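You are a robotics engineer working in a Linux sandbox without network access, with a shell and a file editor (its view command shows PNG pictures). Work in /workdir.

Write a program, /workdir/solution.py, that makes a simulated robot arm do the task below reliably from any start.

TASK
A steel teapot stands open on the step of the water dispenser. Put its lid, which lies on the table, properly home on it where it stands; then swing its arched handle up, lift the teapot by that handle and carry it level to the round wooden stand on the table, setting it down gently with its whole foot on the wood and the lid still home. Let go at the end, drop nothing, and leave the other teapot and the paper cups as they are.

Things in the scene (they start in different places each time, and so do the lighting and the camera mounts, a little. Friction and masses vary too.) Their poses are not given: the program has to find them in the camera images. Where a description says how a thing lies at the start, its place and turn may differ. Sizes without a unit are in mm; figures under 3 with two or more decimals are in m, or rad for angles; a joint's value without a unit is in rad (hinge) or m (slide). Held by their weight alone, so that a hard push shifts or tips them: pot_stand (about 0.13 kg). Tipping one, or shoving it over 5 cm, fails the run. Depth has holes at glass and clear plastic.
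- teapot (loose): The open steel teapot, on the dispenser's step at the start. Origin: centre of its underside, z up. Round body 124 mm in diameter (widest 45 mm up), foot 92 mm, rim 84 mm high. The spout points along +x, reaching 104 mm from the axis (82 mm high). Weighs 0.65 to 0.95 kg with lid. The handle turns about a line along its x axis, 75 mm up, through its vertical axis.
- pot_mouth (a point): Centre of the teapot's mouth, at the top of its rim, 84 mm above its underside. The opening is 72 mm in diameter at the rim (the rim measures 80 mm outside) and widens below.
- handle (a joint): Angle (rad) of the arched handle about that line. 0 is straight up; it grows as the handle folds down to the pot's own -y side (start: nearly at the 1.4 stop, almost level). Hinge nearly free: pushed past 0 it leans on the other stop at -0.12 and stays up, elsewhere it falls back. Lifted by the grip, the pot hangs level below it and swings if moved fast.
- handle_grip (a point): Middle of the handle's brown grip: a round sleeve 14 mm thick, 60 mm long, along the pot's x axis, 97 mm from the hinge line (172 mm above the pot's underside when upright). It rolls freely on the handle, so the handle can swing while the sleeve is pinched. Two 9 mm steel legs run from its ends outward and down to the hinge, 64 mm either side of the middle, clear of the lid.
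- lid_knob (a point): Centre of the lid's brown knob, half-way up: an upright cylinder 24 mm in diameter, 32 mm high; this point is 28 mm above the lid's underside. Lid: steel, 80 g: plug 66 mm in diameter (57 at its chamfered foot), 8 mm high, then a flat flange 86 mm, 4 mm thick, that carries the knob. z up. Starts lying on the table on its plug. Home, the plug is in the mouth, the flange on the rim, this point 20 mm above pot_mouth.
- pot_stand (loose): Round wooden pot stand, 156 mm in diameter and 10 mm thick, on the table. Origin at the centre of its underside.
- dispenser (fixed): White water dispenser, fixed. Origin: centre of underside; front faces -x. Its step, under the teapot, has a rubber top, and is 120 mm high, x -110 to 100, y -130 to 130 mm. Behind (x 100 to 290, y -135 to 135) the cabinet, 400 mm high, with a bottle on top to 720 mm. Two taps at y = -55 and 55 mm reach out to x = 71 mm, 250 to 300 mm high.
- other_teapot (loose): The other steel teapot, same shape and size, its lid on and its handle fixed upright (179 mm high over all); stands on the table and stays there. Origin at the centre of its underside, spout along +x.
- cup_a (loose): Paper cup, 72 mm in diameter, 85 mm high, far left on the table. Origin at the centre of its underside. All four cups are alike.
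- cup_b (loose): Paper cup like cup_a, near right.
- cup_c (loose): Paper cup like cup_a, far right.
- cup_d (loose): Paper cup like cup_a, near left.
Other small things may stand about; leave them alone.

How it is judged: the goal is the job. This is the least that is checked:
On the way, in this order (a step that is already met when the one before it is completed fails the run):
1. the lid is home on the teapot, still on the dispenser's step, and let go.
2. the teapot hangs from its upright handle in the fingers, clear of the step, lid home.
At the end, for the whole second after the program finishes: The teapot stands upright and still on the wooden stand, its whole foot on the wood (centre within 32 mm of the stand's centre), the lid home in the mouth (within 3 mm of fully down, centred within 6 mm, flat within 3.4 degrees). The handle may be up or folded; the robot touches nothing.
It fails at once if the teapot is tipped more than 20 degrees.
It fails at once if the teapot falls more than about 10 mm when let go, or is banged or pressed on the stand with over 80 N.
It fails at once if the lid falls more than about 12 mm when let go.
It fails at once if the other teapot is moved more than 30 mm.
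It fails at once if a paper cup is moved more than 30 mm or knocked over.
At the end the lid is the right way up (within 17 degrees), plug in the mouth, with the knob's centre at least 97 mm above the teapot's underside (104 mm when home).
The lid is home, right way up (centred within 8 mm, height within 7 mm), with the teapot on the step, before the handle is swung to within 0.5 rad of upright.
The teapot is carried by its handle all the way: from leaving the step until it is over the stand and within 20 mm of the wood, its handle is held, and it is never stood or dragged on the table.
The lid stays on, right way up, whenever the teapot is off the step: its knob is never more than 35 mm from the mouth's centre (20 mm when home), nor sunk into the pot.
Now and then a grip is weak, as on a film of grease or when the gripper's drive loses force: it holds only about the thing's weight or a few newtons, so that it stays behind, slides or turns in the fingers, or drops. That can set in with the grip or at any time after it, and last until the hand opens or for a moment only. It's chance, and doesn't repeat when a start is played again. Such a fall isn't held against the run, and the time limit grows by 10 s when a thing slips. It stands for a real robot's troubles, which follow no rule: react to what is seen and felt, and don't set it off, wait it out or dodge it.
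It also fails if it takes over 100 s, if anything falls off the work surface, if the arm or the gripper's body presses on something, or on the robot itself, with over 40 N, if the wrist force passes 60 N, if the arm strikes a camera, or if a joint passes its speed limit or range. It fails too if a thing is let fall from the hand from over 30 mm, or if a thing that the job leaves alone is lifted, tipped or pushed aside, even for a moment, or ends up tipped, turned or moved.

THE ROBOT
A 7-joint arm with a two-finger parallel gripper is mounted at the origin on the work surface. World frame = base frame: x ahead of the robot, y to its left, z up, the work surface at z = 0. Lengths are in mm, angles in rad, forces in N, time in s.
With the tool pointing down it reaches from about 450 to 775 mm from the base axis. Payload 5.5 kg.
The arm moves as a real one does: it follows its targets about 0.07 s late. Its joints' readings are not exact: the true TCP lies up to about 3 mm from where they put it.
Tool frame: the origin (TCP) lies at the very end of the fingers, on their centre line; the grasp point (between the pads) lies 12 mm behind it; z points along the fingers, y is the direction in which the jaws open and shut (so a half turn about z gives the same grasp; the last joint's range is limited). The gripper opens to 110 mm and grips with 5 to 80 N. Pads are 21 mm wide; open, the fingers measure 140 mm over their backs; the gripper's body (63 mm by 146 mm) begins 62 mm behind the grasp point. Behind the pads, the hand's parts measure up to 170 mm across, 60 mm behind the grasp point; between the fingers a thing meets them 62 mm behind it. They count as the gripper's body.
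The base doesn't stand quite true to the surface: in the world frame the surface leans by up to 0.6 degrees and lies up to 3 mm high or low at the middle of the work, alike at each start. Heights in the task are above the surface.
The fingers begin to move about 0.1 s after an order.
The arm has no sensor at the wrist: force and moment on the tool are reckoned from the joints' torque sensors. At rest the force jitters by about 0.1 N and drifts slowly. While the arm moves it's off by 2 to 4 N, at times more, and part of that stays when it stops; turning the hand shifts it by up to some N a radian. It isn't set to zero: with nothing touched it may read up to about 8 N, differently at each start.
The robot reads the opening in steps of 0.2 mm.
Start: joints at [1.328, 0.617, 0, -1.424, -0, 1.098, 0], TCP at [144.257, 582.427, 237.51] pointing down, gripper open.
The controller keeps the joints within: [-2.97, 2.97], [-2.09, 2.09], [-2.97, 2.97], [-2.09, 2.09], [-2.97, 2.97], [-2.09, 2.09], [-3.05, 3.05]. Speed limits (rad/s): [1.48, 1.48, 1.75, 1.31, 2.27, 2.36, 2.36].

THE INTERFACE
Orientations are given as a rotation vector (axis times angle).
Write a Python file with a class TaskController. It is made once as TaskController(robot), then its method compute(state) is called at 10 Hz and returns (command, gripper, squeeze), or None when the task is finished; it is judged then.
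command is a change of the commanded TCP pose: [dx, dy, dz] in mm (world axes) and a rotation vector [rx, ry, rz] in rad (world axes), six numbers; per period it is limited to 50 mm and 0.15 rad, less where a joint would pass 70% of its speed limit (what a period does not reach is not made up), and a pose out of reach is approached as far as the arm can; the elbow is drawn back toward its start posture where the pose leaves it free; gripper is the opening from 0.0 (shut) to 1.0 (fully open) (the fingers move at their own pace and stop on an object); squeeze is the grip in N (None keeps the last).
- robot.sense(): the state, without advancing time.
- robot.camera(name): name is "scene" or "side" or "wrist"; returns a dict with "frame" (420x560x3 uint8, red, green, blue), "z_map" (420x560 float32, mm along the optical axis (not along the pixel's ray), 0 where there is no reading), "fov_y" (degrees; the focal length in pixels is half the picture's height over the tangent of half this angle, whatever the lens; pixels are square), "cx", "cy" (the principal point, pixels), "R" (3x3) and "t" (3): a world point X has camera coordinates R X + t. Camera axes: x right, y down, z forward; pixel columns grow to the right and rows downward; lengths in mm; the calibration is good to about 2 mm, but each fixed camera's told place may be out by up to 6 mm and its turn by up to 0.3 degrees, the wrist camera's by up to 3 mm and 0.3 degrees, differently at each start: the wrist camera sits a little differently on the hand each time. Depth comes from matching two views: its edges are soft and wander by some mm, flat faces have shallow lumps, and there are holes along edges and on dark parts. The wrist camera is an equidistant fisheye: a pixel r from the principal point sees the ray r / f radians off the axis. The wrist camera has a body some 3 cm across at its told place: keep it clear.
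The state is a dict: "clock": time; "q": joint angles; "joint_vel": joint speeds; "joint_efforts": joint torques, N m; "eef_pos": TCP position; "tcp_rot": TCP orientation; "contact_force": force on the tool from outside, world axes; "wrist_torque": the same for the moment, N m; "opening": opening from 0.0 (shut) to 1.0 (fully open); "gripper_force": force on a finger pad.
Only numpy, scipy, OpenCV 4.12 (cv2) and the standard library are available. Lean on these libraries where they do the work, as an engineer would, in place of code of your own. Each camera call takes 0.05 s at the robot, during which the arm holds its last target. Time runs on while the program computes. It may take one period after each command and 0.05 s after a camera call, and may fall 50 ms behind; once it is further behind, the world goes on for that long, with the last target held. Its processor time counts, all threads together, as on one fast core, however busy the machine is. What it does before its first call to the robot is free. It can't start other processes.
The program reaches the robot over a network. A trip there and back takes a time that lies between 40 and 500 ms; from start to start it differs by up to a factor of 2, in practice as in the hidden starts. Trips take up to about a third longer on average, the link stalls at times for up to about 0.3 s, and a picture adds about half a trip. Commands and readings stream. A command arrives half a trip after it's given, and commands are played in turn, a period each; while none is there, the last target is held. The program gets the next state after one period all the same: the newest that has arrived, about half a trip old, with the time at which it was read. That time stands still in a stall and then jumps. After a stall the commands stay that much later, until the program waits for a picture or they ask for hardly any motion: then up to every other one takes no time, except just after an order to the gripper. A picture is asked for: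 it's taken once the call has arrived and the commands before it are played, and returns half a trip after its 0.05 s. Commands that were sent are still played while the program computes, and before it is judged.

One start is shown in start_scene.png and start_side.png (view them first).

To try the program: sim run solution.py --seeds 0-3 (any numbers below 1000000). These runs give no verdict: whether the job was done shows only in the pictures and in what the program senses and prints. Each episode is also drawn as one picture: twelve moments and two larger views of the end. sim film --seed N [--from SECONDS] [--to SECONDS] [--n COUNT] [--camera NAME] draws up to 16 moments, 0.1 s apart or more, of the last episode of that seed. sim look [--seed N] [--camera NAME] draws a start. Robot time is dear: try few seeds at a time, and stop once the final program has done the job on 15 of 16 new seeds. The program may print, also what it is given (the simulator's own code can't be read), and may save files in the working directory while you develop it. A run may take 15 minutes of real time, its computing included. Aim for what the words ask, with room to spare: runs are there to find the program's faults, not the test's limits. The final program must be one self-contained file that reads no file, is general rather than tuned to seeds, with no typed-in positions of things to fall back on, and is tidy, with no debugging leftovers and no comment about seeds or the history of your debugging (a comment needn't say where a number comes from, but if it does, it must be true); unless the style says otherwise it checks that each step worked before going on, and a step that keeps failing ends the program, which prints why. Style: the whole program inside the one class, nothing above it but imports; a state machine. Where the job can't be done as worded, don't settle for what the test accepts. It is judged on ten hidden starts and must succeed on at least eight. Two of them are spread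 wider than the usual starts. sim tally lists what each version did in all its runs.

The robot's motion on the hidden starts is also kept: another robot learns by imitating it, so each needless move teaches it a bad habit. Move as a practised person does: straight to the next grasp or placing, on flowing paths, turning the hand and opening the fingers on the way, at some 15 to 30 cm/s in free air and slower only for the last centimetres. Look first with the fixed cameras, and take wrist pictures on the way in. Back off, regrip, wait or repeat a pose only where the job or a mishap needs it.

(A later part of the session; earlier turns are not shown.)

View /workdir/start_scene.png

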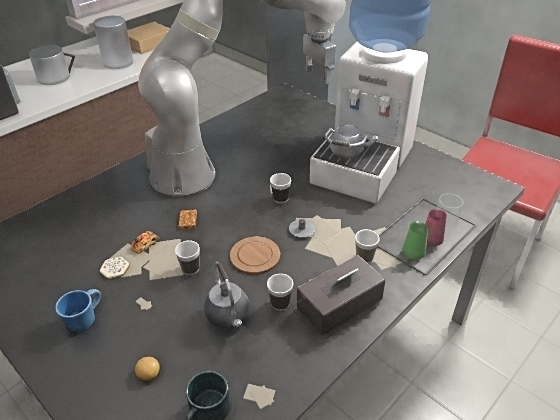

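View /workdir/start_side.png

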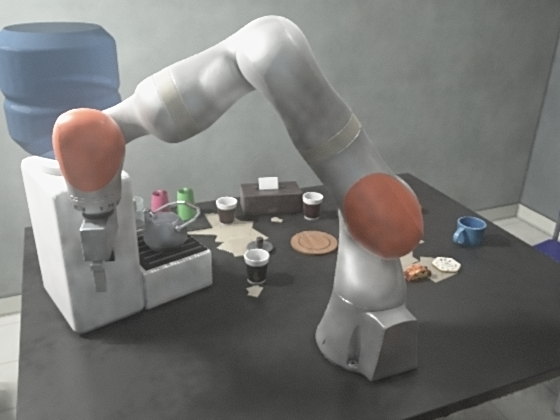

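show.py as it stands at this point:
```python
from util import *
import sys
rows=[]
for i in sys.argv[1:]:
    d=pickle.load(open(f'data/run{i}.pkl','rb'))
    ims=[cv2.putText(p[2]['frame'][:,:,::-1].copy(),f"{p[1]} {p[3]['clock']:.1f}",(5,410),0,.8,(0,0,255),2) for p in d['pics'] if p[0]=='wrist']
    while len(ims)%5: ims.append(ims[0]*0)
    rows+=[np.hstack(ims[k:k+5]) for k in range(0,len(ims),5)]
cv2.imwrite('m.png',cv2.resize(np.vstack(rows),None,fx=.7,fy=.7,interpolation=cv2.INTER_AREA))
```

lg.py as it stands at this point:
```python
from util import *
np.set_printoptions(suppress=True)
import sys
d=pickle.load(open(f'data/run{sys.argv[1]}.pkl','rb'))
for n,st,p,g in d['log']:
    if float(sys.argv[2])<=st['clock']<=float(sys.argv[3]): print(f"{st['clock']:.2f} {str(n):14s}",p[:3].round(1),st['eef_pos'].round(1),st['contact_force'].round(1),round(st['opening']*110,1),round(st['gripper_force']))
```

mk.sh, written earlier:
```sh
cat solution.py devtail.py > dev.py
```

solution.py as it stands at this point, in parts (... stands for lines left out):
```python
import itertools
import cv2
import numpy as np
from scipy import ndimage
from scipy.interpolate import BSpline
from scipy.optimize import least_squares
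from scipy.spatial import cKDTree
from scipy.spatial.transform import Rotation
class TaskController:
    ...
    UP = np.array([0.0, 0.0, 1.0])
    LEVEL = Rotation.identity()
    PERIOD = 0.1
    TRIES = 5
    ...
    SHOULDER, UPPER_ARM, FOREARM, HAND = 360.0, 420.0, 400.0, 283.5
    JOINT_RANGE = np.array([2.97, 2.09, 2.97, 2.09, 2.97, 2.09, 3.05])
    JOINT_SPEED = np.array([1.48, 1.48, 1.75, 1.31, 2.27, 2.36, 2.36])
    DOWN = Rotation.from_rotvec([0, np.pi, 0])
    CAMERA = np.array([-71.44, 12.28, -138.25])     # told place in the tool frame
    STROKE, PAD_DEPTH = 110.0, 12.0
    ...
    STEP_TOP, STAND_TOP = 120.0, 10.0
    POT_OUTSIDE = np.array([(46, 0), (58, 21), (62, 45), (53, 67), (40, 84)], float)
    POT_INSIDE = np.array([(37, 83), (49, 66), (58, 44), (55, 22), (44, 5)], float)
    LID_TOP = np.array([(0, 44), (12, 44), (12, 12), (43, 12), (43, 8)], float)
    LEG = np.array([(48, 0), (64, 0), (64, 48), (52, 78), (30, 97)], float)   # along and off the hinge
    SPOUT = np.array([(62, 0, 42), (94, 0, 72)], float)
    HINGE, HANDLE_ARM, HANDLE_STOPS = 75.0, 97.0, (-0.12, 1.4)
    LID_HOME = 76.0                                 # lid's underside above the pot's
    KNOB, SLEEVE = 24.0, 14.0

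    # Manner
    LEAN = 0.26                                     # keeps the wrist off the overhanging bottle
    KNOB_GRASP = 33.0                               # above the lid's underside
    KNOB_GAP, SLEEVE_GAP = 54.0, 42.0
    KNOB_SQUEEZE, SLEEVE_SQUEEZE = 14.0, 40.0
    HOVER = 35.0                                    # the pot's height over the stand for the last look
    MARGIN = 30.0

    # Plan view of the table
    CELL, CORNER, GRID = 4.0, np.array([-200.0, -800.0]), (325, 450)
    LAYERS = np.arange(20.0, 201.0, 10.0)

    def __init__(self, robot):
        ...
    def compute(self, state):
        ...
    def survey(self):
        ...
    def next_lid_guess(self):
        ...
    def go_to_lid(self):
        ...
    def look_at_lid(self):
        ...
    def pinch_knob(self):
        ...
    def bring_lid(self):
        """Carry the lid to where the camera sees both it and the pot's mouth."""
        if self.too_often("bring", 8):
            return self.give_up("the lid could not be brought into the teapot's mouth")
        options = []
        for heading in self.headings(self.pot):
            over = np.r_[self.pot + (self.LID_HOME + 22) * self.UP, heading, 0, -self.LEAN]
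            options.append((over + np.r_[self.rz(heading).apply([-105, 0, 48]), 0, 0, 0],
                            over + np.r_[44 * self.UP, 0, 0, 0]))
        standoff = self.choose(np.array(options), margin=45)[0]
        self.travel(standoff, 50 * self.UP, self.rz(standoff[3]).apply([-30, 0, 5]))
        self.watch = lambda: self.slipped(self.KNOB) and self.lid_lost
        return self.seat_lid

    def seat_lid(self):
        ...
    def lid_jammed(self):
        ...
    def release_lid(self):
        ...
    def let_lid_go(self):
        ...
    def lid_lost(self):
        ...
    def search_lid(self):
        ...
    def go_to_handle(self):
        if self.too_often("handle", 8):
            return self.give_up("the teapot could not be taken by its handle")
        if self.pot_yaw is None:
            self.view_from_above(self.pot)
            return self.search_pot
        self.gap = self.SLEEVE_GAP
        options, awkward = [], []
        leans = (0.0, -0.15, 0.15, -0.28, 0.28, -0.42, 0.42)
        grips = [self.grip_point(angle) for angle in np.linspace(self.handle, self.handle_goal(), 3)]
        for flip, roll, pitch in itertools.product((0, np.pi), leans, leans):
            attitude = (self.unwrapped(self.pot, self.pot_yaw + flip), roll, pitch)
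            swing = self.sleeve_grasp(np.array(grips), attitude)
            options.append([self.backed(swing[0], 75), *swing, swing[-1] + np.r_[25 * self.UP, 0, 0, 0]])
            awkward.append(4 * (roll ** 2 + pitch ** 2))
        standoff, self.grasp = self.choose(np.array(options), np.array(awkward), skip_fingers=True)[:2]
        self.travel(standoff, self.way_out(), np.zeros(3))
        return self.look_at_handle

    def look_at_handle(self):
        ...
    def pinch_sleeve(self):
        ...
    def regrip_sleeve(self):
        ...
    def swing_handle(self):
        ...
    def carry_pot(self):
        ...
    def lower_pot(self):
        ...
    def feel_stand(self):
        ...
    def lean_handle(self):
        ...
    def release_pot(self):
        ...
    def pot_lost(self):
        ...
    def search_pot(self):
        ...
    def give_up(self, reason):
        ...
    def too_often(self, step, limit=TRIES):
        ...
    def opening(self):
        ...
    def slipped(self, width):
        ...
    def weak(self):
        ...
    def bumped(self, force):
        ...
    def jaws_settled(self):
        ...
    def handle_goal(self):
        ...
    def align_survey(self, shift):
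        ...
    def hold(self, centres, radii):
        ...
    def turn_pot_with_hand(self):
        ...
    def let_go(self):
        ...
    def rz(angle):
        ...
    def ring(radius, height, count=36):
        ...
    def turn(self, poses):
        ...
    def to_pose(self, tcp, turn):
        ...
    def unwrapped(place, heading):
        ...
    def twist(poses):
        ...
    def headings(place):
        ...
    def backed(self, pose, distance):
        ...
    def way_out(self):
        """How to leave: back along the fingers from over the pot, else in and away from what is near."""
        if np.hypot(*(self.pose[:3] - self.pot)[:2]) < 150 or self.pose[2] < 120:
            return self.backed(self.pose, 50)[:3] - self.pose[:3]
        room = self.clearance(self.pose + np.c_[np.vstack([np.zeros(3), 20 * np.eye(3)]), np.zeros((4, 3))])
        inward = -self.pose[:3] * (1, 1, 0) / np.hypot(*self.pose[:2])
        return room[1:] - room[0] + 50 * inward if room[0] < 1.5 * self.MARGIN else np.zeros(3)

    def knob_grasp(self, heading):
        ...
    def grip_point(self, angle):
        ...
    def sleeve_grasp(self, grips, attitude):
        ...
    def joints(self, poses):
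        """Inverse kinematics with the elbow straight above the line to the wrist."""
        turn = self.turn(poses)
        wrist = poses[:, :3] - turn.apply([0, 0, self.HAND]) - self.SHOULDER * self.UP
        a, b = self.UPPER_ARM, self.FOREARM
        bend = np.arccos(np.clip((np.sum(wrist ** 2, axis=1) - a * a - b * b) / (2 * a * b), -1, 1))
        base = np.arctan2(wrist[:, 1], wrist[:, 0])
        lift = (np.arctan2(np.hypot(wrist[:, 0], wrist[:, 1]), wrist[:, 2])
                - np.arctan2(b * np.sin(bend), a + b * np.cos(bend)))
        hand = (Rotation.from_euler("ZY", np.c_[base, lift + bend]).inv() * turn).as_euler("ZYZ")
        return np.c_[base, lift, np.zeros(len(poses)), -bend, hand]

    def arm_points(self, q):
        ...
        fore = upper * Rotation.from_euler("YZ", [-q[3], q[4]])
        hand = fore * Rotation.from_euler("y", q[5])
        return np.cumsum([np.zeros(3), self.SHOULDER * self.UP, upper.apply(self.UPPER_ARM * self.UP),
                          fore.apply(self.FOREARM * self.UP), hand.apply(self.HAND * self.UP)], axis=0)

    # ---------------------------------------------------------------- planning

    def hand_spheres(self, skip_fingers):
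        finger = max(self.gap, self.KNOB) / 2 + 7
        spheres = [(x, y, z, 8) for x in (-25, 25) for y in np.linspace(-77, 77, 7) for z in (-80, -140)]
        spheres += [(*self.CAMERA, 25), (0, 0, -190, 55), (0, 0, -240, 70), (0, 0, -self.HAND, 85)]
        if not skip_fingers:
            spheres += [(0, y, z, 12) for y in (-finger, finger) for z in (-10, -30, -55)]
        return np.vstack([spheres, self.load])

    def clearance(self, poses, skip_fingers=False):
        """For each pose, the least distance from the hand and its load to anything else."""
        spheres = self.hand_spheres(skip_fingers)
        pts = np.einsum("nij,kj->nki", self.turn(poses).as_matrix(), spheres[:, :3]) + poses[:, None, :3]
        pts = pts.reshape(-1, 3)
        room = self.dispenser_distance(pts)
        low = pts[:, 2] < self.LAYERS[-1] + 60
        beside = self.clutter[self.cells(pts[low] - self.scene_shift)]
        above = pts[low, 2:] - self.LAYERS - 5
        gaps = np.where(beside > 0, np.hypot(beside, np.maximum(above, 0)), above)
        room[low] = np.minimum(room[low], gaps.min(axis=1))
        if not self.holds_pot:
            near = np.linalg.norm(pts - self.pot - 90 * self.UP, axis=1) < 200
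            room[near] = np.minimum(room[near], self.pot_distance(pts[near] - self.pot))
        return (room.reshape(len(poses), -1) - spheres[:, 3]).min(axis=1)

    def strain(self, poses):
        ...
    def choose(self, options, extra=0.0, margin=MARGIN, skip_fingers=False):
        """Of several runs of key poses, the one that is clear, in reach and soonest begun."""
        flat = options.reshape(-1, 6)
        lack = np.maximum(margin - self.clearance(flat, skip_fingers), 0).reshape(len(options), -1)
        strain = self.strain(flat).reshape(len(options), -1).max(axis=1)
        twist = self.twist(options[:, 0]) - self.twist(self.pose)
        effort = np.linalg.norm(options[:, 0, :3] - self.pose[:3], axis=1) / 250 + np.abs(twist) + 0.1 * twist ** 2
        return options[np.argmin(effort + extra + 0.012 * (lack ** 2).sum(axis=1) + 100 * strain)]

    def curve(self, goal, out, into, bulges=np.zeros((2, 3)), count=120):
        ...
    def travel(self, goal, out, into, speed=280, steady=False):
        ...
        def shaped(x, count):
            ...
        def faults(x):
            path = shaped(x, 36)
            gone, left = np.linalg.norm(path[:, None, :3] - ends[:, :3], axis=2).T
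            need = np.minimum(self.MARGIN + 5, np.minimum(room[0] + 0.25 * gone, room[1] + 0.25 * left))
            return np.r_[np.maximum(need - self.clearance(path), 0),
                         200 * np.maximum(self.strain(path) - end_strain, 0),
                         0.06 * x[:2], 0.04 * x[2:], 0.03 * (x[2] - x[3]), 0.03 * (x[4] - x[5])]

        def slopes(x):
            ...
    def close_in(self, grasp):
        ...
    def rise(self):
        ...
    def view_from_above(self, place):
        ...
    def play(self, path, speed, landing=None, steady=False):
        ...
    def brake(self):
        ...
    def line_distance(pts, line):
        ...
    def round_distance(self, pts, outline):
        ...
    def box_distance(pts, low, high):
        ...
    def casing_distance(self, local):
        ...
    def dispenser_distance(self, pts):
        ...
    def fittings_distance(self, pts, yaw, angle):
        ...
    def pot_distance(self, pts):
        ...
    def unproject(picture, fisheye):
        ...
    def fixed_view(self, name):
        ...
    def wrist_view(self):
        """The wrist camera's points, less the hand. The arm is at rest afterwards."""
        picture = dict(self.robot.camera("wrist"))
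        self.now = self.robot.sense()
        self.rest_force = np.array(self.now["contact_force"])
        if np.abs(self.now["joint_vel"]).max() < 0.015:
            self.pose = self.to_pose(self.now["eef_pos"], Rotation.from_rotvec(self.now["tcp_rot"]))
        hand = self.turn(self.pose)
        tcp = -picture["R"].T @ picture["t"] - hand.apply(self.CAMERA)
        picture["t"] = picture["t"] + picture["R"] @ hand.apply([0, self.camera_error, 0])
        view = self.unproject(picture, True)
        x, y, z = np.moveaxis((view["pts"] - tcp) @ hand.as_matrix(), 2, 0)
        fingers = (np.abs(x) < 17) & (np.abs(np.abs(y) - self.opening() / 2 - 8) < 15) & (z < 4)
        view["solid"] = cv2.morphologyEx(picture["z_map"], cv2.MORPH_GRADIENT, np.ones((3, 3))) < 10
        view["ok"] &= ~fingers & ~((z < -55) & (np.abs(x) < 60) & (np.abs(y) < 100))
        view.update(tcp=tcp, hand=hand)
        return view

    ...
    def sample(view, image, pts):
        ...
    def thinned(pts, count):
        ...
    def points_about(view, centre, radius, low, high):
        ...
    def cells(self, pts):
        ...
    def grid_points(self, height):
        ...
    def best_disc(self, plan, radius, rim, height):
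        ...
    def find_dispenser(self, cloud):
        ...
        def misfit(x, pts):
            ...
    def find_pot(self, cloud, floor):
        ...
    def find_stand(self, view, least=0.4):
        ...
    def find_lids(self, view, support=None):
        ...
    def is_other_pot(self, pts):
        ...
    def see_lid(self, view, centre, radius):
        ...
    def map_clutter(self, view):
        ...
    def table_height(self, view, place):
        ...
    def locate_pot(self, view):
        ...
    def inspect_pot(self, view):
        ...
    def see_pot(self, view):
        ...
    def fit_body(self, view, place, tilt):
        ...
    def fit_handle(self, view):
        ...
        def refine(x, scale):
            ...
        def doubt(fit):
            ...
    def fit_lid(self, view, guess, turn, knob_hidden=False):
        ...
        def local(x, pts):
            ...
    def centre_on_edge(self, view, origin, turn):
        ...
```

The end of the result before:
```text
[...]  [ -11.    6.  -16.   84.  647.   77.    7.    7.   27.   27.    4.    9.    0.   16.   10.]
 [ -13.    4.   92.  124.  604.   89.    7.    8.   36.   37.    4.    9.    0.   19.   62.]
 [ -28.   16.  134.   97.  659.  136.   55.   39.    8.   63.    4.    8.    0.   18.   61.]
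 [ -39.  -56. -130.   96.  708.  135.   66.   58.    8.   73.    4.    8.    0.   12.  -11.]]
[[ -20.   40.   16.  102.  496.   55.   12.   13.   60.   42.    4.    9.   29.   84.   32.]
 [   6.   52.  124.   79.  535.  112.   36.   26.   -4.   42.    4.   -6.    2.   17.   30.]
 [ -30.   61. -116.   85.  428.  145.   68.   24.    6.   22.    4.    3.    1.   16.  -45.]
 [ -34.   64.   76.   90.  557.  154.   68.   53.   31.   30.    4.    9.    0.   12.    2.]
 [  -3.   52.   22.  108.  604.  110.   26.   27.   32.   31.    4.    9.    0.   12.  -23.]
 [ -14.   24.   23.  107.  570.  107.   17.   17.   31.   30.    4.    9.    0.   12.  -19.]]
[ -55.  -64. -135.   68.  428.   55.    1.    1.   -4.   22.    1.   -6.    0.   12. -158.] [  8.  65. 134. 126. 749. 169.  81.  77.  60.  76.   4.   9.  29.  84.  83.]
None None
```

```bash
cd /workdir; python3 - <<'E'
s=open('solution.py').read()
def rep(a,b):
    global s
    assert s.count(a)==1,a
    s=s.replace(a,b)
def between(a,b,new):
    global s
    i=s.index(a); j=s.index(b,i); s=s[:i]+new+s[j:]
between("            over = np.r_[self.pot + (self.LID_HOME + 22)","        self.travel(standoff, 50",'''            home = np.r_[self.pot + (self.LID_HOME + self.KNOB_GRASP - self.PAD_DEPTH) * self.UP,
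                         heading, 0, -self.LEAN]
            options.append((home + np.r_[self.rz(heading).apply([-105, 0, 49]), 0, 0, 0], home))
        standoff = self.choose(np.array(options), bare=True)[0]
''')
s=s.replace("skip_fingers","bare")
between("        if not bare:\n","    def clearance",'''        if bare:
            return np.array(spheres)
        spheres += [(0, y, z, 12) for y in (-finger, finger) for z in (-10, -30, -55)]
        return np.vstack([spheres, self.load])

''')
rep('''    def hand_spheres(self, bare):
''','''    def hand_spheres(self, bare):
        """(x, y, z, radius) in the tool frame; `bare` leaves out the fingers and what they hold."""
''')
rep("def choose(self, options, extra=0.0, margin=MARGIN, bare=False)","def choose(self, options, extra=0.0, bare=False)")
rep("lack = np.maximum(margin - ","lack = np.maximum(self.MARGIN - ")
rep("MARGIN = 30.0","MARGIN = 35.0")
rep("self.MARGIN + 5","self.MARGIN")
rep("1.5 * self.MARGIN","1.3 * self.MARGIN")
rep('''        return np.c_[base, lift''','''        hand[:, 2] += 2 * np.pi * np.round((self.twist(poses) - hand[:, 2]) / (2 * np.pi))
        return np.c_[base, lift''')
rep("leans = (0.0, -0.15, 0.15, -0.28, 0.28, -0.42, 0.42)","leans = np.linspace(-0.52, 0.52, 9)")
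rep('''["joint_vel"]).max() < 0.015''','''["joint_vel"]).max() < 0.025''')
open('solution.py','w').write(s)
E
OMP_NUM_THREADS=1 python3 a10.py | tail -21
```

```text
[0.008, 0.006, 0.009, 0.006, 0.004, 0.004, 0.014, 0.001, 0.002]
[[   6.   52.  124.   79.  535.  112.   36.   26.   -6.   45.    4.   -6.    1.   17.   30.]
 [ -30.   61. -116.   85.  428.  139.   59.   24.    4.   29.    4.    2.    0.   17.  -56.]
 [ -10.   54.  119.  123.  616.  118.   35.   27.   12.   62.    4.    9.    0.   21.   72.]
 [ -28.   16.  134.   97.  659.  136.   55.   42.   12.   68.    4.    9.    0.   20.   61.]
 [ -39.  -56. -130.   96.  708.  135.   66.   60.   13.   78.    4.    9.    0.   14.  -11.]
 [ -19.  -14.  133.   82.  580.  122.   48.   32.   16.   67.    4.    9.    0.   19.   63.]
 [   8.  -24.  -86.   88.  699.  102.   33.   18.   33.   33.    4.    9.    0.   15.   12.]
 [ -48.  -12. -135.   99.  581.  144.   68.   45.   18.   73.    4.    9.    0.   12.  -14.]
 [   1.   10.  -20.   93.  663.  109.   36.   19.   35.   29.    4.    9.    0.   23.  -98.]
 [   4.  -18. -107.   80.  638.  106.   35.   19.   23.   30.    4.    9.    0.   13.  -14.]
 [   7.   24.   41.  126.  597.  103.   31.   20.   38.   37.    4.    9.    0.   13.  -29.]
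 [ -45.  -19. -132.   74.  558.  150.   68.   44.   20.   73.    4.    9.    0.   13.  -25.]]
[[ -25.   42.  -88.   97.  531.  137.   56.   47.   35.   35.    4.    9.    1.   12.   26.]
 [   6.   52.  124.   79.  535.  112.   36.   26.   -6.   45.    4.   -6.    1.   17.   30.]
 [ -20.   40.   16.  102.  496.  134.   52.   44.   39.   38.    4.    9.    0.   16.  -56.]
 [ -23.   56. -117.  112.  532.  124.   32.   33.   24.   33.    4.    9.    0.   12.   25.]
 [ -43.   10.   28.  107.  532.  135.   52.   52.   35.   34.    4.    9.    0.   13.  -20.]
 [ -34.   64.   76.   90.  557.  155.   71.   64.   45.   45.    4.    9.    0.   12.  -10.]]
[ -55.  -64. -135.   68.  428.   74.   31.   18.   -6.   28.    4.   -6.    0.   12. -101.] [  8.  65. 134. 126. 749. 169.  81.  74.  63.  87.   4.   9.   1.  23.  83.]
None None
```

```bash
cd /workdir; sh mk.sh; sim run dev.py --seeds 20-27 > o1; grep -vE "^ +(lid \(|pot \(|handle True|[0-9.]+ ->)|drawn" o1 | cut -c1-150; grep -E "look_at_lid|pinch_knob|seat_lid|>feel_stand" o1 | awk '{printf "%s %s %s | ", $2,$3,gensub(/.*(clr=[-0-9]+).*/,"\\1",1)} /feel/{print ""}'
```

```text
seed 20: ran (25.04 s, 0.8 s of it while the program computed)
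  peaks (forces smoothed over 0.04 s; joint_speed as a share of its limit): {'wrist_N': 7.87, 'joint_speed': 0.52}
  printed:
    done: the teapot stands on the stand with its lid home
    id 19577_79 slant -0.8 shift [-10.   4.   0.]
seed 21: ran (24.33 s, 0.75 s of it while the program computed)
  peaks (forces smoothed over 0.04 s; joint_speed as a share of its limit): {'wrist_N': 9.67, 'joint_speed': 0.44}
  printed:
    done: the teapot stands on the stand with its lid home
    id 19577_16 slant -0.6 shift [ 1. -5.  0.]
seed 22: ran (24.6 s, 0.92 s of it while the program computed)
  peaks (forces smoothed over 0.04 s; joint_speed as a share of its limit): {'wrist_N': 7.83, 'joint_speed': 0.47}
  printed:
    done: the teapot stands on the stand with its lid home
    id 19577_18 slant -0.6 shift [ 8. -5. -0.]
seed 23: ran (24.38 s, 0.88 s of it while the program computed)
  peaks (forces smoothed over 0.04 s; joint_speed as a share of its limit): {'wrist_N': 8.04, 'joint_speed': 0.51}
  printed:
    done: the teapot stands on the stand with its lid home
    id 19577_98 slant -0.6 shift [-3.  3.  0.]
seed 24: ran (24.79 s, 0.85 s of it while the program computed)
  peaks (forces smoothed over 0.04 s; joint_speed as a share of its limit): {'wrist_N': 10.99, 'joint_speed': 0.54}
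  printed:
    done: the teapot stands on the stand with its lid home
    id 19624_8 slant 2.0 shift [-10.  12.  -0.]
seed 25: ran (24.17 s, 0.86 s of it while the program computed)
  peaks (forces smoothed over 0.04 s; joint_speed as a share of its limit): {'wrist_N': 8.65, 'joint_speed': 0.48}
  printed:
    done: the teapot stands on the stand with its lid home
    id 19624_3 slant 1.2 shift [-8. 13.  0.]
seed 26: ran (25.0 s, 0.67 s of it while the program computed)
  peaks (forces smoothed over 0.04 s; joint_speed as a share of its limit): {'wrist_N': 8.33, 'joint_speed': 0.47}
  printed:
    done: the teapot stands on the stand with its lid home
    id 19626_0 slant 0.3 shift [-0. -5. -0.]
seed 27: ran (23.86 s, 0.72 s of it while the program computed)
  peaks (forces smoothed over 0.04 s; joint_speed as a share of its limit): {'wrist_N': 10.02, 'joint_speed': 0.55}
  printed:
    done: the teapot stands on the stand with its lid home
    id 19628_27 slant -1.8 shift [ -1. -10.  -0.]
8 run
->look_at_lid cpu=0.38 clr=39 | ->pinch_knob cpu=0.18 clr=27 | ->seat_lid cpu=0.21 clr=22 | ->feel_stand cpu=0.18 clr=75 | 
->look_at_lid cpu=0.38 clr=39 | ->pinch_knob cpu=0.24 clr=97 | ->seat_lid cpu=0.11 clr=25 | ->feel_stand cpu=0.20 clr=49 | 
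->look_at_lid cpu=0.44 clr=75 | ->pinch_knob cpu=0.15 clr=53 | ->seat_lid cpu=0.20 clr=25 | ->feel_stand cpu=0.21 clr=12 | 
->look_at_lid cpu=0.72 clr=11 | ->pinch_knob cpu=0.12 clr=99 | ->seat_lid cpu=0.10 clr=24 | ->feel_stand cpu=0.20 clr=50 | 
->look_at_lid cpu=0.56 clr=33 | ->pinch_knob cpu=0.16 clr=26 | ->seat_lid cpu=0.33 clr=25 | ->feel_stand cpu=0.24 clr=49 | 
->look_at_lid cpu=0.51 clr=46 | ->pinch_knob cpu=0.18 clr=32 | ->seat_lid cpu=0.08 clr=25 | ->feel_stand cpu=0.28 clr=20 | 
->look_at_lid cpu=0.38 clr=36 | ->pinch_knob cpu=0.16 clr=39 | ->seat_lid cpu=0.08 clr=8 | ->feel_stand cpu=0.21 clr=45 | 
->look_at_lid cpu=0.58 clr=31 | ->pinch_knob cpu=0.17 clr=28 | ->seat_lid cpu=0.30 clr=20 | ->feel_stand cpu=0.31 clr=97 |
```

```bash
cd /workdir; python3 show.py 19577_18 19626_0 19624_3; grep -E "drawn" o1 | head -3; python3 lg.py 19577_18 12 23 | awk 'NR%2==0' | cut -c1-100; sim film --seed 26 --from 5.5 --to 12 --n 12
```

View /workdir/m.png

```text
seed 20 drawn, picture: /workdir/pics/film_42_20.png
seed 21 drawn, picture: /workdir/pics/film_42_21.png
seed 22 drawn, picture: /workdir/pics/film_42_22.png
12.18 look_at_handle [462.4 344.1 273.6] [488.3 367.9 276.9] [ 0.4 -2.2 -5. ] 42.1 0
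12.37 look_at_handle [452.4 334.8 271.6] [473.3 353.9 275.4] [-0.8 -2.4 -4.5] 42.1 0
12.57 look_at_handle [449.1 331.7 270.4] [458.6 340.4 273. ] [-0.7 -2.4 -4.5] 42.1 0
13.19 pinch_sleeve   [449.3 333.9 260.4] [449.2 331.6 270.5] [-0.2 -1.8 -4.7] 42.1 0
13.39 pinch_sleeve   [449.9 340.1 231.8] [449.3 332.2 268.3] [ 0.2 -2.5 -3.1] 42.1 0
13.59 pinch_sleeve   [450.2 344.1 210.4] [449.7 336.3 249.9] [-1.2 -4.4 -1.4] 42.1 0
13.78 pinch_sleeve   [450.3 346.2 199.2] [450.1 341.7 223.5] [ 0.2 -0.8 -6.1] 42.1 0
13.99 pinch_sleeve   [450.3 346.6 196.9] [450.2 344.9 206. ] [-0.5 -2.7 -4.8] 42.1 0
14.19 pinch_sleeve   [450.3 346.6 196.9] [450.3 346.4 197.6] [ 0.3 -2.9 -4.8] 42.1 0
14.38 carry_pot      [450.7 347.  199.6] [450.3 346.6 196.8] [-2.1 -5.  -4.1] 13.1 40
14.59 carry_pot      [455.8 351.4 220.4] [450.3 346.6 196.8] [-1.  -4.5 -4.2] 13.1 40
14.78 carry_pot      [467.5 361.7 244.6] [451.4 347.6 204.1] [-2.5 -5.9 -7.7] 13.1 40
14.99 carry_pot      [484.  376.1 263.4] [459.1 354.3 228.7] [-3.2 -5.9 -6.2] 13.1 40
15.19 carry_pot      [503.9 393.5 274.9] [472.5 366.  251.4] [-4.8 -8.3 -2.5] 13.1 40
15.38 carry_pot      [520.2 407.7 278.3] [488.8 380.3 266.8] [-5.6 -4.9 -3.4] 13.1 40
15.59 lower_pot      [522.3 409.6 278.8] [510.5 399.3 276.6] [-0.9 -3.8 -8.8] 13.1 40
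15.78 lower_pot      [522.3 409.6 283.9] [521.3 408.8 278. ] [-1.1 -3.6 -8.5] 13.1 40
15.99 lower_pot      [522.4 409.2 296.9] [522.1 409.4 279.5] [ -1.5  -4.3 -13. ] 13.1 40
16.19 lower_pot      [526.5 399.3 317. ] [522.2 409.4 287.1] [ -0.2  -2.8 -14.6] 13.1 40
16.38 lower_pot      [539.2 368.7 323.3] [522.8 407.9 302.4] [ -0.5  -2.1 -12.8] 13.1 40
16.59 lower_pot      [554.2 332.6 321.1] [530.3 390.  319.9] [ -2.1  -1.1 -10.8] 13.1 40
16.77 lower_pot      [570.2 294.3 314.6] [542.8 359.9 322.8] [ -1.3  -0.9 -11.9] 13.1 40
16.99 lower_pot      [586.  256.7 304.5] [559.4 319.8 318.9] [ -0.7  -2.1 -14.6] 13.1 40
17.18 lower_pot      [601.5 219.8 291.3] [574.8 283.3 311.6] [ -1.5  -2.9 -11.5] 13.1 40
17.40 lower_pot      [616.6 183.9 275.4] [591.8 242.8 299.5] [ -1.7  -3.  -11.7] 13.1 40
17.59 lower_pot      [630.1 151.5 257.1] [606.5 207.8 285.9] [ -1.8  -2.3 -10.7] 13.1 40
17.79 lower_pot      [639.2 129.6 235.7] [621.2 172.7 269.2] [ -0.4  -2.8 -10.5] 13.1 40
17.98 lower_pot      [640.9 125.5 215.7] [633.1 143.9 250.8] [ -1.   -3.  -10.7] 13.1 40
18.18 lower_pot      [640.9 125.4 206.3] [639.9 127.4 228.8] [ -1.5  -3.1 -10.9] 13.1 40
18.39 lower_pot      [640.9 125.4 204.2] [640.7 125.4 211.4] [ -0.2  -2.5 -11.2] 13.1 40
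19.07 feel_stand     [641.9 125.  202.4] [640.7 125.4 203.9] [ -0.4  -2.5 -10.7] 13.1 40
19.27 feel_stand     [645.9 124.  197.8] [640.9 125.3 203.7] [ -1.5  -2.8 -11.2] 13.1 40
19.48 feel_stand     [651.1 122.6 190.7] [643.2 124.7 201. ] [ -2.   -2.  -11.3] 13.1 40
19.65 feel_stand     [652.5 122.2 180.9] [647.1 123.7 196.5] [ -2.7  -2.4 -10.8] 13.1 40
19.88 feel_stand     [652.5 122.2 174.1] [651.9 122.4 187.5] [-0.9 -4.1 -9.7] 13.1 40
20.07 feel_stand     [652.5 122.2 170.8] [652.5 122.2 178.3] [ -1.2  -3.7 -10.4] 13.1 40
20.27 feel_stand     [652.5 122.2 169.5] [652.5 122.2 172.8] [ -0.9  -1.9 -10.6] 13.1 40
20.47 feel_stand     [652.5 122.2 169.2] [652.5 122.2 170.4] [ -0.1  -2.8 -10.7] 13.1 40
20.67 feel_stand     [652.5 122.2 168.7] [652.5 122.2 169.4] [  0.6  -2.5 -10.7] 13.1 40
20.88 feel_stand     [652.5 122.2 168.2] [652.5 122.2 169.1] [  0.2  -3.2 -10.9] 13.1 40
21.07 feel_stand     [652.5 122.2 167.7] [652.5 122.2 168.7] [  0.1  -3.4 -10.6] 13.1 40
21.27 release_pot    [654.8 122.7 167.6] [652.6 122.3 168.3] [ 0.1 -2.9 -5.5] 13.1 40
21.48 release_pot    [660.5 124.  168. ] [652.9 122.3 168.2] [-0.7 -3.1  1.2] 13.1 40
21.68 release_pot    [660.5 124.  168. ] [655.5 123.  168.2] [-1.8 -3.  -1.7] 13.1 40
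21.88 release_pot    [660.5 124.  168. ] [660.4 124.  168.1] [ -1.1  -3.9 -10.7] 13.1 40
22.07 search_pot     [660.2 123.6 170.8] [660.7 124.1 168.3] [-1.4 -3.8 -5.7] 39.9 0
22.26 search_pot     [658.  120.  193.3] [660.7 124.1 168.3] [-1.6 -3.8 -5.7] 41.9 0
22.47 search_pot     [654.8 115.  225.6] [660.3 123.5 171.6] [-0.7 -3.4 -8.8] 42.1 0
22.68 search_pot     [653.7 113.2 236.8] [658.  119.8 195.3] [-0.5 -2.  -8.2] 42.1 0
picture: /workdir/pics/part_1_26.png
```

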